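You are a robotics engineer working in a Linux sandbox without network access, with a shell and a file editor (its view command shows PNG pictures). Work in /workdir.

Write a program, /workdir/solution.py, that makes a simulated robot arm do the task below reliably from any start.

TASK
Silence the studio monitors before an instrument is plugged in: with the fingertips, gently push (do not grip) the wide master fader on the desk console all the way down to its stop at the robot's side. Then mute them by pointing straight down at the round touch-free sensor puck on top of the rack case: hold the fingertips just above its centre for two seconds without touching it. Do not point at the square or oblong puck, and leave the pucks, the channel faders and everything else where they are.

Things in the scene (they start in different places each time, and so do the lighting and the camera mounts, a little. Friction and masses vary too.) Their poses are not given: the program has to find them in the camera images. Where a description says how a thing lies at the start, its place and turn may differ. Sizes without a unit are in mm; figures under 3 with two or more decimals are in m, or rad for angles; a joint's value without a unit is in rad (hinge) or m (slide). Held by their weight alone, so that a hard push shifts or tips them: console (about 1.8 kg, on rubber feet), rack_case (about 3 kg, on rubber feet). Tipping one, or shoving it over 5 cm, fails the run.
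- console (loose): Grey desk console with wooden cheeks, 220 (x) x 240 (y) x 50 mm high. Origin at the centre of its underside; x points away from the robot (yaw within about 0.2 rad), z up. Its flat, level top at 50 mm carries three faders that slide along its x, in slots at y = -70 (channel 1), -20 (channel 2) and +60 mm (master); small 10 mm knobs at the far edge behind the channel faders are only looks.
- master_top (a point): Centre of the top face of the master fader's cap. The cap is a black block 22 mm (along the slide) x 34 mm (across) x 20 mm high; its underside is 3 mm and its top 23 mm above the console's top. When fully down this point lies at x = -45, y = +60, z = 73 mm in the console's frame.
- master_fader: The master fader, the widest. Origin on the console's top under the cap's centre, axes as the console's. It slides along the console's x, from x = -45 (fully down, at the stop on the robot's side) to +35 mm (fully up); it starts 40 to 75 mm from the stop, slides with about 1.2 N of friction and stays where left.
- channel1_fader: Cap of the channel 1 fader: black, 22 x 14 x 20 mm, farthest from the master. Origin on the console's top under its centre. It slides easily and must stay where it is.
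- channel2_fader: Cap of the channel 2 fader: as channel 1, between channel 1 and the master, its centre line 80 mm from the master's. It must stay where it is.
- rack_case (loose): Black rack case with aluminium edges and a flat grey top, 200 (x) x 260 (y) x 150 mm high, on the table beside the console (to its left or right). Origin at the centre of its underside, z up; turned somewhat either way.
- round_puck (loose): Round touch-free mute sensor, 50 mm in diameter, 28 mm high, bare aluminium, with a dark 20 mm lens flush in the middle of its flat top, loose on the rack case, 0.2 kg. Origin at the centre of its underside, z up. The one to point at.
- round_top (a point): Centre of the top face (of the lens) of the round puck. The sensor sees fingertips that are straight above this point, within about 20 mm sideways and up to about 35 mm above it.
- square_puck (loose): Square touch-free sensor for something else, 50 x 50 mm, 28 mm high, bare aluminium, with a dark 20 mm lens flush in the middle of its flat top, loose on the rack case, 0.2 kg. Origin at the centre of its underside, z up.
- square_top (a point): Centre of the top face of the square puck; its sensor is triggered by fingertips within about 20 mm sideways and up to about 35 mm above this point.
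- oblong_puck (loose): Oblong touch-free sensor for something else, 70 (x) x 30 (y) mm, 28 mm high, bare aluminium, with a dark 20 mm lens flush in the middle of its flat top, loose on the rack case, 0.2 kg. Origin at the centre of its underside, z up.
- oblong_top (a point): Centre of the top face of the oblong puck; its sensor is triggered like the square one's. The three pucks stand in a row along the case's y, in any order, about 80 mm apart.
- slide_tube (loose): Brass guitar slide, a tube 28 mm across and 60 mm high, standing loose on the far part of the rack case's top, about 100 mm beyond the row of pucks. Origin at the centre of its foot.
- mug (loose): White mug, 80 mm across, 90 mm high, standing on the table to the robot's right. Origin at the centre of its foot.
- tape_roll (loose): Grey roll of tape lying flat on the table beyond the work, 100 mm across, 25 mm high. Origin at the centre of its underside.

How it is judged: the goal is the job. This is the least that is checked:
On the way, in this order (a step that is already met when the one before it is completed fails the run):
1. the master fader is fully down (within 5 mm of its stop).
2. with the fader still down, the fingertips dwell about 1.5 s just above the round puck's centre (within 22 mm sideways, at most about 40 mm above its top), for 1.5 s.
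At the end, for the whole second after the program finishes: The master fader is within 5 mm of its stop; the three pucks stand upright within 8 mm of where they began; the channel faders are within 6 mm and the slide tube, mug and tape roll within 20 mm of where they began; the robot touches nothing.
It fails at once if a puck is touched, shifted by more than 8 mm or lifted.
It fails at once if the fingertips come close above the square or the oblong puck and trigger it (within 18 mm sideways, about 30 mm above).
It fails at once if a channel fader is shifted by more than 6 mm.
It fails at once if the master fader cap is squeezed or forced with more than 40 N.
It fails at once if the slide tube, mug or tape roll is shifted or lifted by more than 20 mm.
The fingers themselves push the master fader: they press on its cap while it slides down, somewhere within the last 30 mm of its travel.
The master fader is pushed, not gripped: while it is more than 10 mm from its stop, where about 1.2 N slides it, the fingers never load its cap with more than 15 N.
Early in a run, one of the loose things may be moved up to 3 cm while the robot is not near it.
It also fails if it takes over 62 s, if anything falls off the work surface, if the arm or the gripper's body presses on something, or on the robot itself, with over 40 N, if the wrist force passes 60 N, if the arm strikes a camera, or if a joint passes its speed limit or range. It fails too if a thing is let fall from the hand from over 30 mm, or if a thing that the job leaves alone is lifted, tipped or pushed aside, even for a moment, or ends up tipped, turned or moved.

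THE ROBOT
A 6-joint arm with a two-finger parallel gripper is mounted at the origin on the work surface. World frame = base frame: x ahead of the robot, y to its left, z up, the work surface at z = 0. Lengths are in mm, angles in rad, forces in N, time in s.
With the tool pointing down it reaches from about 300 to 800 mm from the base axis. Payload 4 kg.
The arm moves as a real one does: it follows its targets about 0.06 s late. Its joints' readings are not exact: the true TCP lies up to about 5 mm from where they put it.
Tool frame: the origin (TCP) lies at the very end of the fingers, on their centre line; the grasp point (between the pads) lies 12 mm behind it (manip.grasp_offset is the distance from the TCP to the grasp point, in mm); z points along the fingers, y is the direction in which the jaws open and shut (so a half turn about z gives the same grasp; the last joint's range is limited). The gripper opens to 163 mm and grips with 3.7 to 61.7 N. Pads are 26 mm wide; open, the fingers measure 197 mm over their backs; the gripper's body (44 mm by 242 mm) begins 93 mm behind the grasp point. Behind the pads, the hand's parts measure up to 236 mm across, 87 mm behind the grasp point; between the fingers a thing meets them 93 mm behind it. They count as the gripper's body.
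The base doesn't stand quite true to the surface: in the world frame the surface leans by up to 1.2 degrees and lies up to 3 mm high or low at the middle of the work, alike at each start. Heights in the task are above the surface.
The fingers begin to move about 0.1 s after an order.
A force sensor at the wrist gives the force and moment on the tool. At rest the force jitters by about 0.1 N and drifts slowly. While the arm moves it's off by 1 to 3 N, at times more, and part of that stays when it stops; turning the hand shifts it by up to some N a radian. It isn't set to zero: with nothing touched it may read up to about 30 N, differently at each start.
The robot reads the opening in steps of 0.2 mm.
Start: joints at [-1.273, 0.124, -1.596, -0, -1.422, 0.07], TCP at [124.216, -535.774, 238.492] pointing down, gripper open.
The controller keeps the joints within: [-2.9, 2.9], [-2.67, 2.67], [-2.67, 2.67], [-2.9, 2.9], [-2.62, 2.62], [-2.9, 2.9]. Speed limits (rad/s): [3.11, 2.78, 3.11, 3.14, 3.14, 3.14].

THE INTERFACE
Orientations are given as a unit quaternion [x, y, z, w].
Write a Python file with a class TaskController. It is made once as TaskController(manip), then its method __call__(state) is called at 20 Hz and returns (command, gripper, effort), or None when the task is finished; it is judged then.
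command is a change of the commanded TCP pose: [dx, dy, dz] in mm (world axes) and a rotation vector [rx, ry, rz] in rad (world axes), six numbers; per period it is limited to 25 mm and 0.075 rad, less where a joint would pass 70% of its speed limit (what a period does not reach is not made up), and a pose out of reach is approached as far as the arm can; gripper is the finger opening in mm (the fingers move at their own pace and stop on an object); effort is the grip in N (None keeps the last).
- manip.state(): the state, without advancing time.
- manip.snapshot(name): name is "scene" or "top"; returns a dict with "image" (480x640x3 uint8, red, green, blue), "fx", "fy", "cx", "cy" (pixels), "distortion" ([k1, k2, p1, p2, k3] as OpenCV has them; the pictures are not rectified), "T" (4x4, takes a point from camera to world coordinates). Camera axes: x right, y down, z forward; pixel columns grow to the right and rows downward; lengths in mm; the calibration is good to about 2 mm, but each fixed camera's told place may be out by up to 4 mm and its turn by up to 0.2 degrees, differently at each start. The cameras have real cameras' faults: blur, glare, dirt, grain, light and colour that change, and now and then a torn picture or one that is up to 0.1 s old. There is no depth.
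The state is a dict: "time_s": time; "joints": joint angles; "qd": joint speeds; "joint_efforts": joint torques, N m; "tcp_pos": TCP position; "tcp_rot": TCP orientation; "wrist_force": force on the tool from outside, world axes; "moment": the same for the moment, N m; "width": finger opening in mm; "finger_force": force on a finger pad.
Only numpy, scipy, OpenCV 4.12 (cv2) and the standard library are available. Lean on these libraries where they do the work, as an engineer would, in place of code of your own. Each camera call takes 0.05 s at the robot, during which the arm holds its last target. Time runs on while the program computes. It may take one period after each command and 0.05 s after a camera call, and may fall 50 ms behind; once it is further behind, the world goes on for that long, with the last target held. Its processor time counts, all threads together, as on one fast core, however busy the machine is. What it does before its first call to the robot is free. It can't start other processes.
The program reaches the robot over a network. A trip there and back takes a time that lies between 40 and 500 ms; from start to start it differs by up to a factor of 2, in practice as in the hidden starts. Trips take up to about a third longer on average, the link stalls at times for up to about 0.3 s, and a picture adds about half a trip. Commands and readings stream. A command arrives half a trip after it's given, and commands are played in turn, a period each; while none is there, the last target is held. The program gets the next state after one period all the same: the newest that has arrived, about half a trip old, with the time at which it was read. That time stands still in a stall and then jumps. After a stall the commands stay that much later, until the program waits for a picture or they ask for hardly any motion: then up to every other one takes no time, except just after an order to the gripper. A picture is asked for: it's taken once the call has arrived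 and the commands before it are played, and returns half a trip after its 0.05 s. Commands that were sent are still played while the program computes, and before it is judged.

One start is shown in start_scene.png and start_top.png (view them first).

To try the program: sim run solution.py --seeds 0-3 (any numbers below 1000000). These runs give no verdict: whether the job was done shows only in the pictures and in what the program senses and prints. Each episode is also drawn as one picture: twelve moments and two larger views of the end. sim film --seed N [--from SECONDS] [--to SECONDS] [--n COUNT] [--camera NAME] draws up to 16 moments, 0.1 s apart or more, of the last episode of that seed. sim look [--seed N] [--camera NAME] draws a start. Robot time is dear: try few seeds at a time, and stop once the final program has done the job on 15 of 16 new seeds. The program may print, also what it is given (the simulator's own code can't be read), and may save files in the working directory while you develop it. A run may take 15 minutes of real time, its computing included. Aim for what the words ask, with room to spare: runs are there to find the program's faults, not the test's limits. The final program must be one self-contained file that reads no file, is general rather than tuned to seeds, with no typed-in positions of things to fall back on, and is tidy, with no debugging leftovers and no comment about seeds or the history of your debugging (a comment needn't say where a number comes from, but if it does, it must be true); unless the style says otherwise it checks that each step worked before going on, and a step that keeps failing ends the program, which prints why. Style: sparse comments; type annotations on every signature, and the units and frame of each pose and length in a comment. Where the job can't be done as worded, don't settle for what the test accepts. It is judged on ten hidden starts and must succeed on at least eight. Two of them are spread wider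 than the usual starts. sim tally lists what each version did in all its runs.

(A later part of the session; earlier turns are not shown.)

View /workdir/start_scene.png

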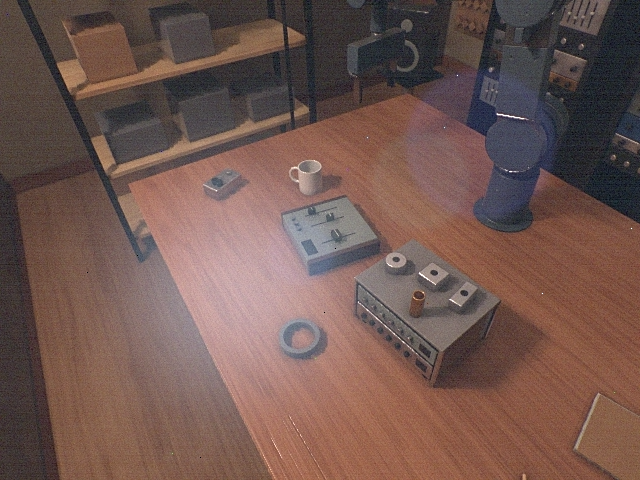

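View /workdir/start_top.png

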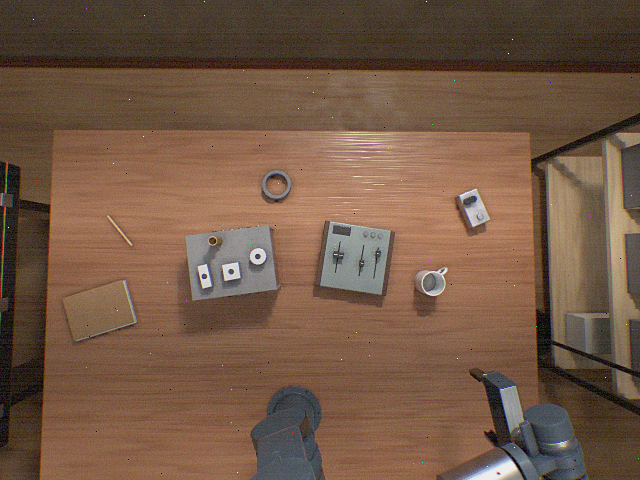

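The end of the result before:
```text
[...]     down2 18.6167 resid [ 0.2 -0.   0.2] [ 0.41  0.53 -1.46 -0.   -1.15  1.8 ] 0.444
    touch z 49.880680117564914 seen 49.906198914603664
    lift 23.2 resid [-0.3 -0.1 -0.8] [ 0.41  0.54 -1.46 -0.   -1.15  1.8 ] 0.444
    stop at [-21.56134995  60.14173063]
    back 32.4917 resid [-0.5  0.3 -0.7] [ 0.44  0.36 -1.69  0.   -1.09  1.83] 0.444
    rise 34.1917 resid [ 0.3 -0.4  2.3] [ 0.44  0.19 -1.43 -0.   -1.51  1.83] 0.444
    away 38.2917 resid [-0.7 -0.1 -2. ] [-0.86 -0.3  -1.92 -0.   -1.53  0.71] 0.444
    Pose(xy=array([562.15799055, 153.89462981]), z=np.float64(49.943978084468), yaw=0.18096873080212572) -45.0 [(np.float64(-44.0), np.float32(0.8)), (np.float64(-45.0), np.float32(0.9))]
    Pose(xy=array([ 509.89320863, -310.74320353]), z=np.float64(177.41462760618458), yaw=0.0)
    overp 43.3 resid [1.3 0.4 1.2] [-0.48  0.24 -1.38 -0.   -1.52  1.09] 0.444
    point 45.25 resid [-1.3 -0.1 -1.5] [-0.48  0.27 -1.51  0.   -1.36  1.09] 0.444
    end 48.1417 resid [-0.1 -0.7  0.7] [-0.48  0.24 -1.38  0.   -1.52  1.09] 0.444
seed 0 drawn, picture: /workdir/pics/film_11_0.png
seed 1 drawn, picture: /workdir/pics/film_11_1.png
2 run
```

```bash
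cd /workdir; cat > a.py <<'E'
import pickle,numpy as np,cv2
np.set_printoptions(precision=2,suppress=True,linewidth=200)
rows=[]
for n in (0,1):
    log,pics=pickle.load(open(f'dev{n}.pkl','rb'))
    cum=np.cumsum([l[2][:3] for l in log],0)+log[0][1]['tcp_pos']
    for tag in ('touch','slide','creep'):
        I=[i for i,l in enumerate(log) if l[0]==tag]
        sel=I[::4] if tag=='slide' else I[:-22:5]+I[-22:]
        for i in sel:
            st=log[i][1]; print(n,tag,f"{st['time_s']:.2f}",st['tcp_pos'],cum[i]-st['tcp_pos'],st['wrist_force']-log[I[0]][1]['wrist_force'],round(st['finger_force'],2))
    row=[]
    for k,sh in pics.items():
        if k[0] in('down','creep','point'):
            f=sh['scene'][0]; p=[l[1]['tcp_pos'] for l in log if l[1]['time_s']==k[1]][0]
            c=(p-f['T'][:3,3])@f['T'][:3,:3]; u,v=int(c[0]/c[2]*f['fx']+f['cx']),int(c[1]/c[2]*f['fy']+f['cy'])
            im=np.mean([x['image'] for x in sh['scene']],0).astype('u1')
            row.append(cv2.resize(im[v-70:v+40,u-55:u+55],None,fx=5,fy=5,interpolation=cv2.INTER_CUBIC))
    rows.append(np.hstack(row))
cv2.imwrite('o.png',np.vstack(rows)[...,::-1])
E
python3 a.py
```

View /workdir/o.png

View /workdir/pics/film_11_0.png

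```text
0 touch 17.48 [ 644.63 -211.66   64.65] [-0.07  0.39 -0.84] [0. 0. 0.] 0.0
0 touch 17.73 [ 644.98 -211.75   64.65] [-0.42  0.48 -1.84] [-0.17  0.1  -0.  ] 0.0
0 touch 17.98 [ 644.87 -211.72   63.64] [-0.32  0.46 -1.83] [-0.52  0.27  0.18] 0.0
0 touch 18.23 [ 644.71 -211.68   62.19] [-0.15  0.42 -1.37] [-0.18 -0.41  0.02] 0.0
0 touch 18.48 [ 644.72 -211.68   61.2 ] [-0.16  0.42 -1.39] [-0.02 -0.37  0.03] 0.0
0 touch 18.73 [ 644.7  -211.68   60.17] [-0.15  0.42 -1.36] [-0.06 -0.04  0.36] 0.0
0 touch 18.98 [ 644.7  -211.68   59.17] [-0.14  0.42 -1.36] [ 0.09 -0.29  0.02] 0.0
0 touch 19.23 [ 644.7  -211.68   58.17] [-0.15  0.42 -1.36] [-0.26  0.1   0.31] 0.0
0 touch 19.48 [ 644.7  -211.68   57.17] [-0.14  0.42 -1.36] [-0.2 -0.1  0. ] 0.0
0 touch 19.73 [ 644.7  -211.68   56.17] [-0.14  0.41 -1.36] [-0.12  0.01  0.41] 0.0
0 touch 19.98 [ 644.7  -211.68   55.17] [-0.15  0.41 -1.36] [-0.06 -0.2   0.24] 0.0
0 touch 20.03 [ 644.7  -211.68   54.97] [-0.14  0.42 -1.36] [-0.02 -0.09  0.21] 0.0
0 touch 20.08 [ 644.7  -211.68   54.77] [-0.14  0.41 -1.36] [-0.03  0.02  0.01] 0.0
0 touch 20.13 [ 644.7  -211.68   54.57] [-0.15  0.42 -1.36] [ 0.11 -0.15  0.26] 0.0
0 touch 20.18 [ 644.7  -211.68   54.37] [-0.15  0.41 -1.36] [-0.02 -0.04  0.32] 0.0
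0 touch 20.23 [ 644.7  -211.68   54.17] [-0.14  0.41 -1.36] [-0.22 -0.08  0.11] 0.0
0 touch 20.28 [ 644.7  -211.68   53.97] [-0.14  0.41 -1.36] [-0.06 -0.2   0.35] 0.0
0 touch 20.33 [ 644.7  -211.68   53.77] [-0.14  0.42 -1.36] [ 0.03 -0.11  0.17] 0.0
0 touch 20.38 [ 644.7  -211.68   53.57] [-0.15  0.41 -1.36] [ 0.05 -0.1   0.24] 0.0
0 touch 20.43 [ 644.7  -211.68   53.37] [-0.15  0.41 -1.36] [-0.01 -0.05  0.27] 0.0
0 touch 20.48 [ 644.7  -211.68   53.17] [-0.15  0.42 -1.36] [-0.11 -0.15  0.22] 0.0
0 touch 20.53 [ 644.7  -211.68   52.98] [-0.15  0.41 -1.37] [-0.01 -0.05  1.5 ] 0.75
0 touch 20.58 [ 644.71 -211.68   52.93] [-0.16  0.42 -1.32] [-0.45  0.36  4.6 ] 2.2
0 touch 20.63 [ 644.72 -211.68   52.92] [-0.16  0.42 -1.31] [-0.92  0.38  5.07] 2.47
0 touch 20.68 [ 644.73 -211.69   52.92] [-0.17  0.42 -1.31] [-1.3   0.59  5.72] 2.76
0 touch 20.73 [ 644.72 -211.69   52.92] [-0.17  0.42 -1.3 ] [-1.39  0.76  5.68] 2.77
0 touch 20.78 [ 644.73 -211.69   52.92] [-0.17  0.42 -1.3 ] [-1.39  0.64  5.64] 2.76
0 touch 20.83 [ 644.73 -211.69   52.91] [-0.17  0.43 -1.3 ] [-1.38  0.64  5.83] 2.76
0 touch 20.88 [ 644.73 -211.69   52.91] [-0.17  0.42 -1.3 ] [-1.37  0.63  5.72] 2.76
0 touch 20.93 [ 644.73 -211.69   52.91] [-0.17  0.42 -1.3 ] [-1.32  0.65  5.59] 2.76
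0 touch 20.98 [ 644.73 -211.69   52.92] [-0.17  0.42 -1.3 ] [-1.37  0.61  5.75] 2.76
0 touch 21.03 [ 644.73 -211.69   52.92] [-0.17  0.42 -1.31] [-1.33  0.69  5.68] 2.76
0 slide 21.88 [ 644.37 -211.76   60.95] [-0.79  0.69 -0.34] [0. 0. 0.] 0.0
0 slide 22.08 [ 644.21 -211.72   62.86] [-4.56  1.42 -2.25] [ 0.61 -0.53  0.54] 0.0
0 slide 22.28 [ 638.9  -210.3    62.48] [-3.18  0.77 -1.87] [-0.13 -0.03 -0.04] 0.0
0 slide 22.48 [ 634.7  -209.62   61.68] [-2.9   0.86 -1.07] [-0.32 -0.29  0.24] 0.0
0 slide 22.68 [ 630.68 -209.09   61.53] [-2.81  1.1  -0.92] [-0.18 -0.49  0.24] 0.0
0 slide 22.88 [ 626.76 -208.32   61.5 ] [-2.81  1.1  -0.89] [0.35 0.41 0.13] 0.0
0 slide 23.08 [ 623.06 -207.6    61.53] [-3.04  1.15 -0.92] [ 0.69 -0.59 -0.21] 0.61
0 slide 23.28 [ 619.   -206.82   61.5 ] [-2.9   1.13 -0.89] [ 0.87 -0.84 -0.39] 0.61
0 slide 23.48 [ 615.02 -206.05   61.49] [-2.85  1.13 -0.88] [ 1.32 -0.58 -0.28] 0.61
0 slide 23.68 [ 611.07 -205.28   61.48] [-2.83  1.14 -0.86] [-0.05 -0.99 -0.2 ] 0.61
0 slide 23.88 [ 607.13 -204.51   61.47] [-2.81  1.14 -0.85] [ 1.29 -1.19 -0.41] 0.61
0 slide 24.08 [ 603.2  -203.74   61.46] [-2.8   1.14 -0.84] [ 1.04 -1.11 -0.74] 0.61
0 slide 24.28 [ 599.27 -202.97   61.45] [-2.8   1.13 -0.84] [ 1.61 -1.26 -0.05] 0.61
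0 slide 24.48 [ 595.35 -202.18   61.46] [-2.8   1.12 -0.84] [ 0.65 -1.74 -0.37] 0.61
0 slide 24.68 [ 591.43 -201.4    61.46] [-2.81  1.11 -0.84] [ 0.52 -1.02 -0.23] 0.61
0 slide 24.88 [ 587.51 -200.63   61.46] [-2.81  1.11 -0.85] [ 1.13 -1.13 -0.25] 0.61
0 slide 25.08 [ 584.28 -199.95   61.56] [ 0.42  0.43 -0.95] [ 0.99 -0.52 -1.29] 0.58
0 slide 25.28 [ 584.29 -199.95   61.59] [ 0.41  0.42 -0.98] [ 0.99 -0.5  -0.48] 0.47
0 creep 25.43 [ 584.29 -199.95   61.59] [ 0.16  0.47 -0.97] [0. 0. 0.] 0.47
0 creep 25.68 [ 584.37 -199.97   61.59] [-1.15  0.74 -0.97] [-1.15  0.32  0.41] 0.0
0 creep 25.93 [ 583.42 -199.73   61.16] [-1.42  0.74 -0.55] [ 0.16 -0.8   1.18] 0.62
0 creep 26.18 [ 581.54 -199.43   61.26] [-0.77  0.68 -0.65] [ 0.2   0.14 -0.68] 0.59
0 creep 26.43 [ 580.34 -199.22   61.4 ] [-0.79  0.71 -0.79] [ 0.26 -0.28 -0.72] 0.59
0 creep 26.68 [ 579.1  -198.99   61.44] [-0.79  0.71 -0.83] [ 0.01  0.21 -0.63] 0.59
0 creep 26.92 [ 577.95 -198.76   61.44] [-0.86  0.73 -0.83] [ 0.2   0.04 -0.82] 0.59
0 creep 27.18 [ 577.33 -198.63   61.5 ] [-1.46  0.84 -0.88] [ 0.19 -0.07 -0.5 ] 0.55
0 creep 27.43 [ 576.44 -198.4    61.49] [-1.8   0.85 -0.88] [ 0.16 -1.08  0.03] 0.6
0 creep 27.68 [ 575.12 -198.19   61.48] [-1.7   0.88 -0.87] [ 0.05 -0.34 -0.37] 0.6
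0 creep 27.93 [ 573.9  -197.94   61.47] [-1.71  0.87 -0.86] [-0.18 -0.89  0.16] 0.6
0 creep 28.18 [ 572.66 -197.68   61.46] [-1.71  0.86 -0.85] [-0.06 -0.76  0.13] 0.6
0 creep 28.43 [ 571.43 -197.44   61.46] [-1.7   0.85 -0.84] [-0.24 -1.09  0.44] 0.6
0 creep 28.68 [ 570.21 -197.2    61.45] [-1.7   0.85 -0.84] [ 0.29 -1.04  0.47] 0.6
0 creep 28.73 [ 569.96 -197.15   61.45] [-1.7   0.85 -0.83] [ 0.04 -0.95  0.34] 0.6
0 creep 28.78 [ 569.71 -197.1    61.45] [-1.7   0.85 -0.84] [-0.11 -1.2   0.63] 0.6
0 creep 28.83 [ 569.47 -197.05   61.45] [-1.7   0.85 -0.84] [ 0.02 -1.39  0.25] 0.6
0 creep 28.88 [ 569.22 -197.     61.44] [-1.7   0.84 -0.83] [-0.33 -1.23  0.49] 0.6
0 creep 28.93 [ 568.98 -196.95   61.45] [-1.7   0.84 -0.84] [ 0.19 -1.01  0.45] 0.6
0 creep 28.98 [ 568.73 -196.9    61.45] [-1.7   0.84 -0.84] [ 0.27 -1.04  0.47] 0.6
0 creep 29.03 [ 568.49 -196.85   61.45] [-1.7   0.84 -0.83] [ 0.02 -1.02  0.53] 0.6
0 creep 29.08 [ 568.4  -196.84   61.47] [-1.86  0.88 -0.86] [ 1.2  -1.43  0.05] 1.2
0 creep 29.13 [ 568.36 -196.84   61.51] [-2.07  0.92 -0.89] [ 2.33 -1.85 -0.84] 1.71
0 creep 29.18 [ 568.34 -196.81   61.53] [-2.28  0.94 -0.92] [ 3.1  -2.73 -1.64] 2.23
0 creep 29.23 [ 568.3  -196.82   61.56] [-2.25  0.96 -0.95] [ 4.58 -2.79 -2.64] 2.92
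0 creep 29.28 [ 568.27 -196.81   61.58] [-2.22  0.95 -0.97] [ 5.02 -2.83 -3.15] 3.13
0 creep 29.33 [ 568.02 -196.74   61.57] [-1.97  0.88 -0.96] [ 4.93 -2.13 -2.43] 2.98
0 creep 29.38 [ 567.72 -196.66   61.57] [-1.66  0.79 -0.95] [ 4.91 -2.29 -2.42] 3.07
0 creep 29.43 [ 567.49 -196.55   61.56] [-1.44  0.68 -0.95] [ 4.78 -2.75 -2.28] 3.05
0 creep 29.48 [ 567.3  -196.49   61.57] [-1.25  0.63 -0.96] [ 5.02 -2.14 -2.84] 3.03
0 creep 29.53 [ 567.1  -196.44   61.57] [-1.04  0.57 -0.96] [ 4.52 -1.63 -3.2 ] 2.92
0 creep 29.58 [ 567.03 -196.41   61.57] [-0.98  0.55 -0.96] [ 4.6  -1.88 -2.92] 2.94
0 creep 29.63 [ 567.03 -196.42   61.57] [-0.97  0.55 -0.96] [ 4.64 -1.99 -2.98] 2.93
0 creep 29.68 [ 567.03 -196.42   61.58] [-0.98  0.55 -0.96] [ 4.68 -1.95 -2.97] 2.93
0 creep 29.73 [ 567.03 -196.41   61.58] [-0.98  0.55 -0.96] [ 4.69 -1.97 -2.86] 2.93
0 creep 30.41 [ 567.03 -196.41   61.57] [-0.98  0.55 -0.96] [ 4.67 -2.01 -2.96] 2.93
1 touch 19.20 [611.23 223.6   60.08] [-0.08  0.58 -0.84] [0. 0. 0.] 0.0
1 touch 19.45 [611.55 223.73  60.08] [-0.4   0.44 -1.84] [ 0.07 -0.22  0.02] 0.0
1 touch 19.70 [611.55 223.73  59.26] [-0.4   0.44 -2.02] [-0.45 -0.34  0.2 ] 0.0
1 touch 19.95 [611.25 223.82  57.68] [-0.1   0.35 -1.44] [-0.05  0.05 -0.13] 0.0
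1 touch 20.20 [611.26 223.83  56.69] [-0.11  0.35 -1.45] [-0.1   0.41  0.13] 0.0
1 touch 20.45 [611.24 223.82  55.65] [-0.09  0.35 -1.42] [ 0.24  0.27 -0.56] 0.0
1 touch 20.70 [611.24 223.82  54.65] [-0.09  0.35 -1.42] [0.22 0.01 0.19] 0.0
1 touch 20.95 [611.24 223.82  53.65] [-0.09  0.35 -1.41] [-0.12 -0.17 -0.24] 0.0
1 touch 21.20 [611.24 223.82  52.65] [-0.09  0.35 -1.41] [-0.03  0.19 -0.33] 0.0
1 touch 21.30 [611.24 223.82  52.25] [-0.09  0.35 -1.42] [ 0.11  0.11 -0.06] 0.0
1 touch 21.35 [611.24 223.82  52.05] [-0.09  0.35 -1.41] [-0.13  0.17 -0.09] 0.0
1 touch 21.40 [611.24 223.82  51.85] [-0.09  0.35 -1.41] [-0.16 -0.03  0.01] 0.0
1 touch 21.45 [611.24 223.82  51.65] [-0.09  0.35 -1.42] [ 0.03 -0.02  0.1 ] 0.0
1 touch 21.50 [611.24 223.82  51.45] [-0.09  0.35 -1.41] [-0.24  0.11 -0.13] 0.0
1 touch 21.55 [611.24 223.82  51.25] [-0.09  0.35 -1.41] [-0.16  0.35  0.1 ] 0.0
1 touch 21.60 [611.24 223.82  51.05] [-0.09  0.35 -1.41] [-0.27 -0.04 -0.06] 0.0
1 touch 21.65 [611.24 223.82  50.85] [-0.09  0.35 -1.41] [0.1  0.27 0.04] 0.0
1 touch 21.70 [611.24 223.82  50.65] [-0.09  0.35 -1.41] [0.03 0.07 0.21] 0.0
1 touch 21.75 [611.24 223.82  50.45] [-0.09  0.36 -1.41] [-0.02  0.    0.05] 0.0
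1 touch 21.80 [611.24 223.82  50.25] [-0.09  0.35 -1.41] [0.15 0.3  0.17] 0.0
1 touch 21.85 [611.24 223.82  50.05] [-0.09  0.35 -1.41] [0.13 0.05 0.23] 0.0
1 touch 21.90 [611.25 223.82  49.92] [-0.1   0.35 -1.28] [-0.65  0.09  3.26] 1.58
1 touch 21.95 [611.25 223.83  49.89] [-0.1   0.35 -1.25] [-0.63  0.21  4.92] 2.47
1 touch 22.00 [611.27 223.83  49.88] [-0.11  0.35 -1.24] [-1.42 -0.14  5.51] 2.72
1 touch 22.05 [611.27 223.83  49.88] [-0.12  0.35 -1.24] [-1.35 -0.19  5.44] 2.73
1 touch 22.10 [611.27 223.83  49.88] [-0.11  0.34 -1.24] [-1.4  -0.09  5.47] 2.74
1 touch 22.15 [611.26 223.83  49.88] [-0.11  0.34 -1.24] [-1.46 -0.11  5.52] 2.73
1 touch 22.20 [611.26 223.83  49.88] [-0.11  0.34 -1.24] [-1.43 -0.16  5.58] 2.73
1 touch 22.25 [611.26 223.83  49.88] [-0.11  0.34 -1.24] [-1.39 -0.07  5.45] 2.73
1 touch 22.30 [611.26 223.83  49.88] [-0.11  0.34 -1.24] [-1.41 -0.08  5.49] 2.73
1 touch 22.35 [611.26 223.83  49.88] [-0.11  0.34 -1.24] [-1.39 -0.16  5.56] 2.73
1 slide 23.20 [610.98 223.7   58.07] [-0.81  0.29 -0.44] [0. 0. 0.] 0.0
1 slide 23.40 [611.05 223.74  59.72] [-4.82 -0.46 -2.09] [ 0.12 -0.28  0.32] 0.0
1 slide 23.60 [606.04 221.56  59.53] [-3.75  1.   -1.9 ] [-0.01 -0.36  0.38] 0.0
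1 slide 23.80 [601.72 221.    58.74] [-3.36  0.85 -1.1 ] [ 0.38 -0.61  0.12] 0.0
1 slide 24.00 [597.54 220.89  58.57] [-3.11  0.24 -0.93] [ 0.41  0.79 -0.01] 0.0
1 slide 24.20 [593.55 220.34  58.54] [-3.05  0.08 -0.9 ] [-0.05 -0.29  0.75] 0.0
1 slide 24.40 [589.85 219.68  58.56] [-3.29  0.02 -0.92] [ 1.41 -0.3  -1.02] 0.61
1 slide 24.60 [585.77 218.93  58.54] [-3.15  0.05 -0.9 ] [ 1.14 -0.39 -0.38] 0.61
1 slide 24.80 [581.79 218.2   58.53] [-3.1   0.07 -0.89] [ 1.71 -0.38 -0.45] 0.62
1 slide 25.00 [577.83 217.47  58.52] [-3.08  0.08 -0.88] [ 2.05 -1.12 -0.09] 0.62
1 slide 25.20 [573.89 216.75  58.52] [-3.07  0.09 -0.88] [ 1.87 -1.08  0.32] 0.62
1 slide 25.40 [569.94 216.03  58.51] [-3.06  0.09 -0.87] [ 1.51 -1.22  0.57] 0.63
1 slide 25.60 [566.   215.33  58.5 ] [-3.05  0.07 -0.86] [ 1.6  -1.28  0.38] 0.63
1 slide 25.80 [562.06 214.62  58.49] [-3.05  0.06 -0.86] [ 1.29 -1.17  0.23] 0.63
1 slide 26.00 [558.04 214.04  58.46] [-2.97 -0.07 -0.82] [ 1.43 -1.11  0.62] 0.63
1 slide 26.20 [554.11 213.32  58.46] [-2.97 -0.07 -0.82] [ 1.89 -0.98  0.11] 0.62
1 slide 26.40 [550.18 212.6   58.46] [-1.99  0.11 -0.82] [ 1.41 -1.46 -0.04] 0.62
1 slide 26.60 [547.75 212.17  58.55] [ 0.43  0.55 -0.91] [ 1.28 -0.42 -0.61] 0.56
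1 slide 26.80 [547.76 212.17  58.56] [ 0.43  0.55 -0.92] [ 1.2  -0.57 -0.46] 0.51
1 creep 26.90 [547.76 212.17  58.56] [ 0.18  0.5  -0.92] [0. 0. 0.] 0.51
1 creep 27.15 [547.83 212.21  58.56] [-1.12  0.24 -0.92] [-1.06 -0.04  0.47] 0.02
1 creep 27.40 [546.92 212.11  58.21] [-1.44  0.11 -0.57] [0.07 0.56 1.36] 0.62
1 creep 27.65 [545.07 211.74  58.3 ] [-0.81  0.26 -0.66] [ 0.02  0.6  -0.75] 0.59
1 creep 27.90 [543.84 211.48  58.4 ] [-0.82  0.3  -0.76] [ 0.02  0.8  -0.71] 0.59
1 creep 28.15 [542.61 211.24  58.45] [-0.82  0.31 -0.81] [ 0.21  1.17 -0.68] 0.59
1 creep 28.40 [541.38 211.01  58.45] [-0.82  0.32 -0.81] [ 0.17  0.53 -0.79] 0.59
1 creep 28.65 [540.15 210.78  58.46] [-0.82  0.32 -0.82] [-0.13  0.29 -0.51] 0.59
1 creep 28.90 [538.92 210.56  58.45] [-0.82  0.32 -0.82] [ 0.07  0.55 -0.65] 0.59
1 creep 29.15 [537.7  210.33  58.46] [-0.82  0.33 -0.82] [ 0.17  0.71 -0.84] 0.59
1 creep 29.40 [536.46 210.11  58.46] [-0.82  0.33 -0.82] [-0.03  0.79 -0.7 ] 0.59
1 creep 29.65 [535.23 209.88  58.45] [-0.82  0.33 -0.81] [ 0.2   0.34 -0.69] 0.59
1 creep 29.90 [534.   209.66  58.45] [-0.82  0.33 -0.81] [ 0.12  0.15 -0.74] 0.59
1 creep 30.10 [533.02 209.47  58.45] [-0.82  0.33 -0.82] [-0.08  0.31 -0.67] 0.59
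1 creep 30.15 [532.77 209.43  58.45] [-0.82  0.33 -0.81] [-0.14  0.13 -0.42] 0.59
1 creep 30.20 [532.53 209.38  58.45] [-0.82  0.33 -0.81] [-0.1   0.22 -0.72] 0.59
1 creep 30.25 [532.28 209.34  58.46] [-0.82  0.33 -0.82] [-0.03  0.34 -0.44] 0.59
1 creep 30.30 [532.03 209.29  58.45] [-0.82  0.33 -0.82] [ 0.24  0.36 -0.48] 0.59
1 creep 30.35 [531.79 209.25  58.46] [-0.82  0.33 -0.82] [ 0.33  0.09 -0.61] 0.59
1 creep 30.40 [531.55 209.21  58.46] [-0.82  0.33 -0.82] [ 0.4   0.43 -0.79] 0.8
1 creep 30.45 [531.51 209.23  58.48] [-1.03  0.26 -0.84] [ 1.95 -0.23 -1.42] 1.34
1 creep 30.50 [531.47 209.23  58.52] [-1.24  0.22 -0.88] [ 3.26 -0.24 -2.34] 1.99
1 creep 30.55 [531.43 209.22  58.54] [-1.45  0.18 -0.9 ] [ 4.48 -0.13 -3.1 ] 2.62
1 creep 30.60 [531.38 209.22  58.56] [-1.39  0.18 -0.92] [ 5.14 -0.13 -3.63] 2.77
1 creep 30.65 [531.15 209.18  58.56] [-1.16  0.22 -0.92] [ 4.66  0.69 -3.36] 2.8
1 creep 30.70 [530.9  209.16  58.56] [-0.92  0.25 -0.92] [ 4.54  0.52 -3.59] 2.8
1 creep 30.75 [530.76 209.14  58.56] [-0.78  0.26 -0.93] [ 4.28  0.47 -3.92] 2.71
1 creep 30.80 [530.75 209.14  58.57] [-0.76  0.26 -0.93] [ 4.57  0.41 -3.87] 2.71
1 creep 30.85 [530.75 209.14  58.57] [-0.76  0.26 -0.93] [ 4.52  0.38 -3.89] 2.71
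1 creep 30.90 [530.74 209.14  58.56] [-0.76  0.26 -0.92] [ 4.53  0.38 -3.92] 2.71
1 creep 30.95 [530.75 209.14  58.57] [-0.76  0.26 -0.93] [ 4.57  0.43 -3.93] 2.71
1 creep 31.00 [530.75 209.14  58.57] [-0.76  0.26 -0.93] [ 4.64  0.41 -3.92] 2.71
1 creep 31.05 [530.75 209.14  58.57] [-0.76  0.26 -0.93] [ 4.53  0.43 -3.99] 2.71
1 creep 31.10 [530.75 209.14  58.56] [-0.76  0.26 -0.93] [ 4.67  0.35 -3.87] 2.71
1 creep 31.64 [530.75 209.14  58.57] [-0.76  0.26 -0.93] [ 4.58  0.47 -3.89] 2.71
```

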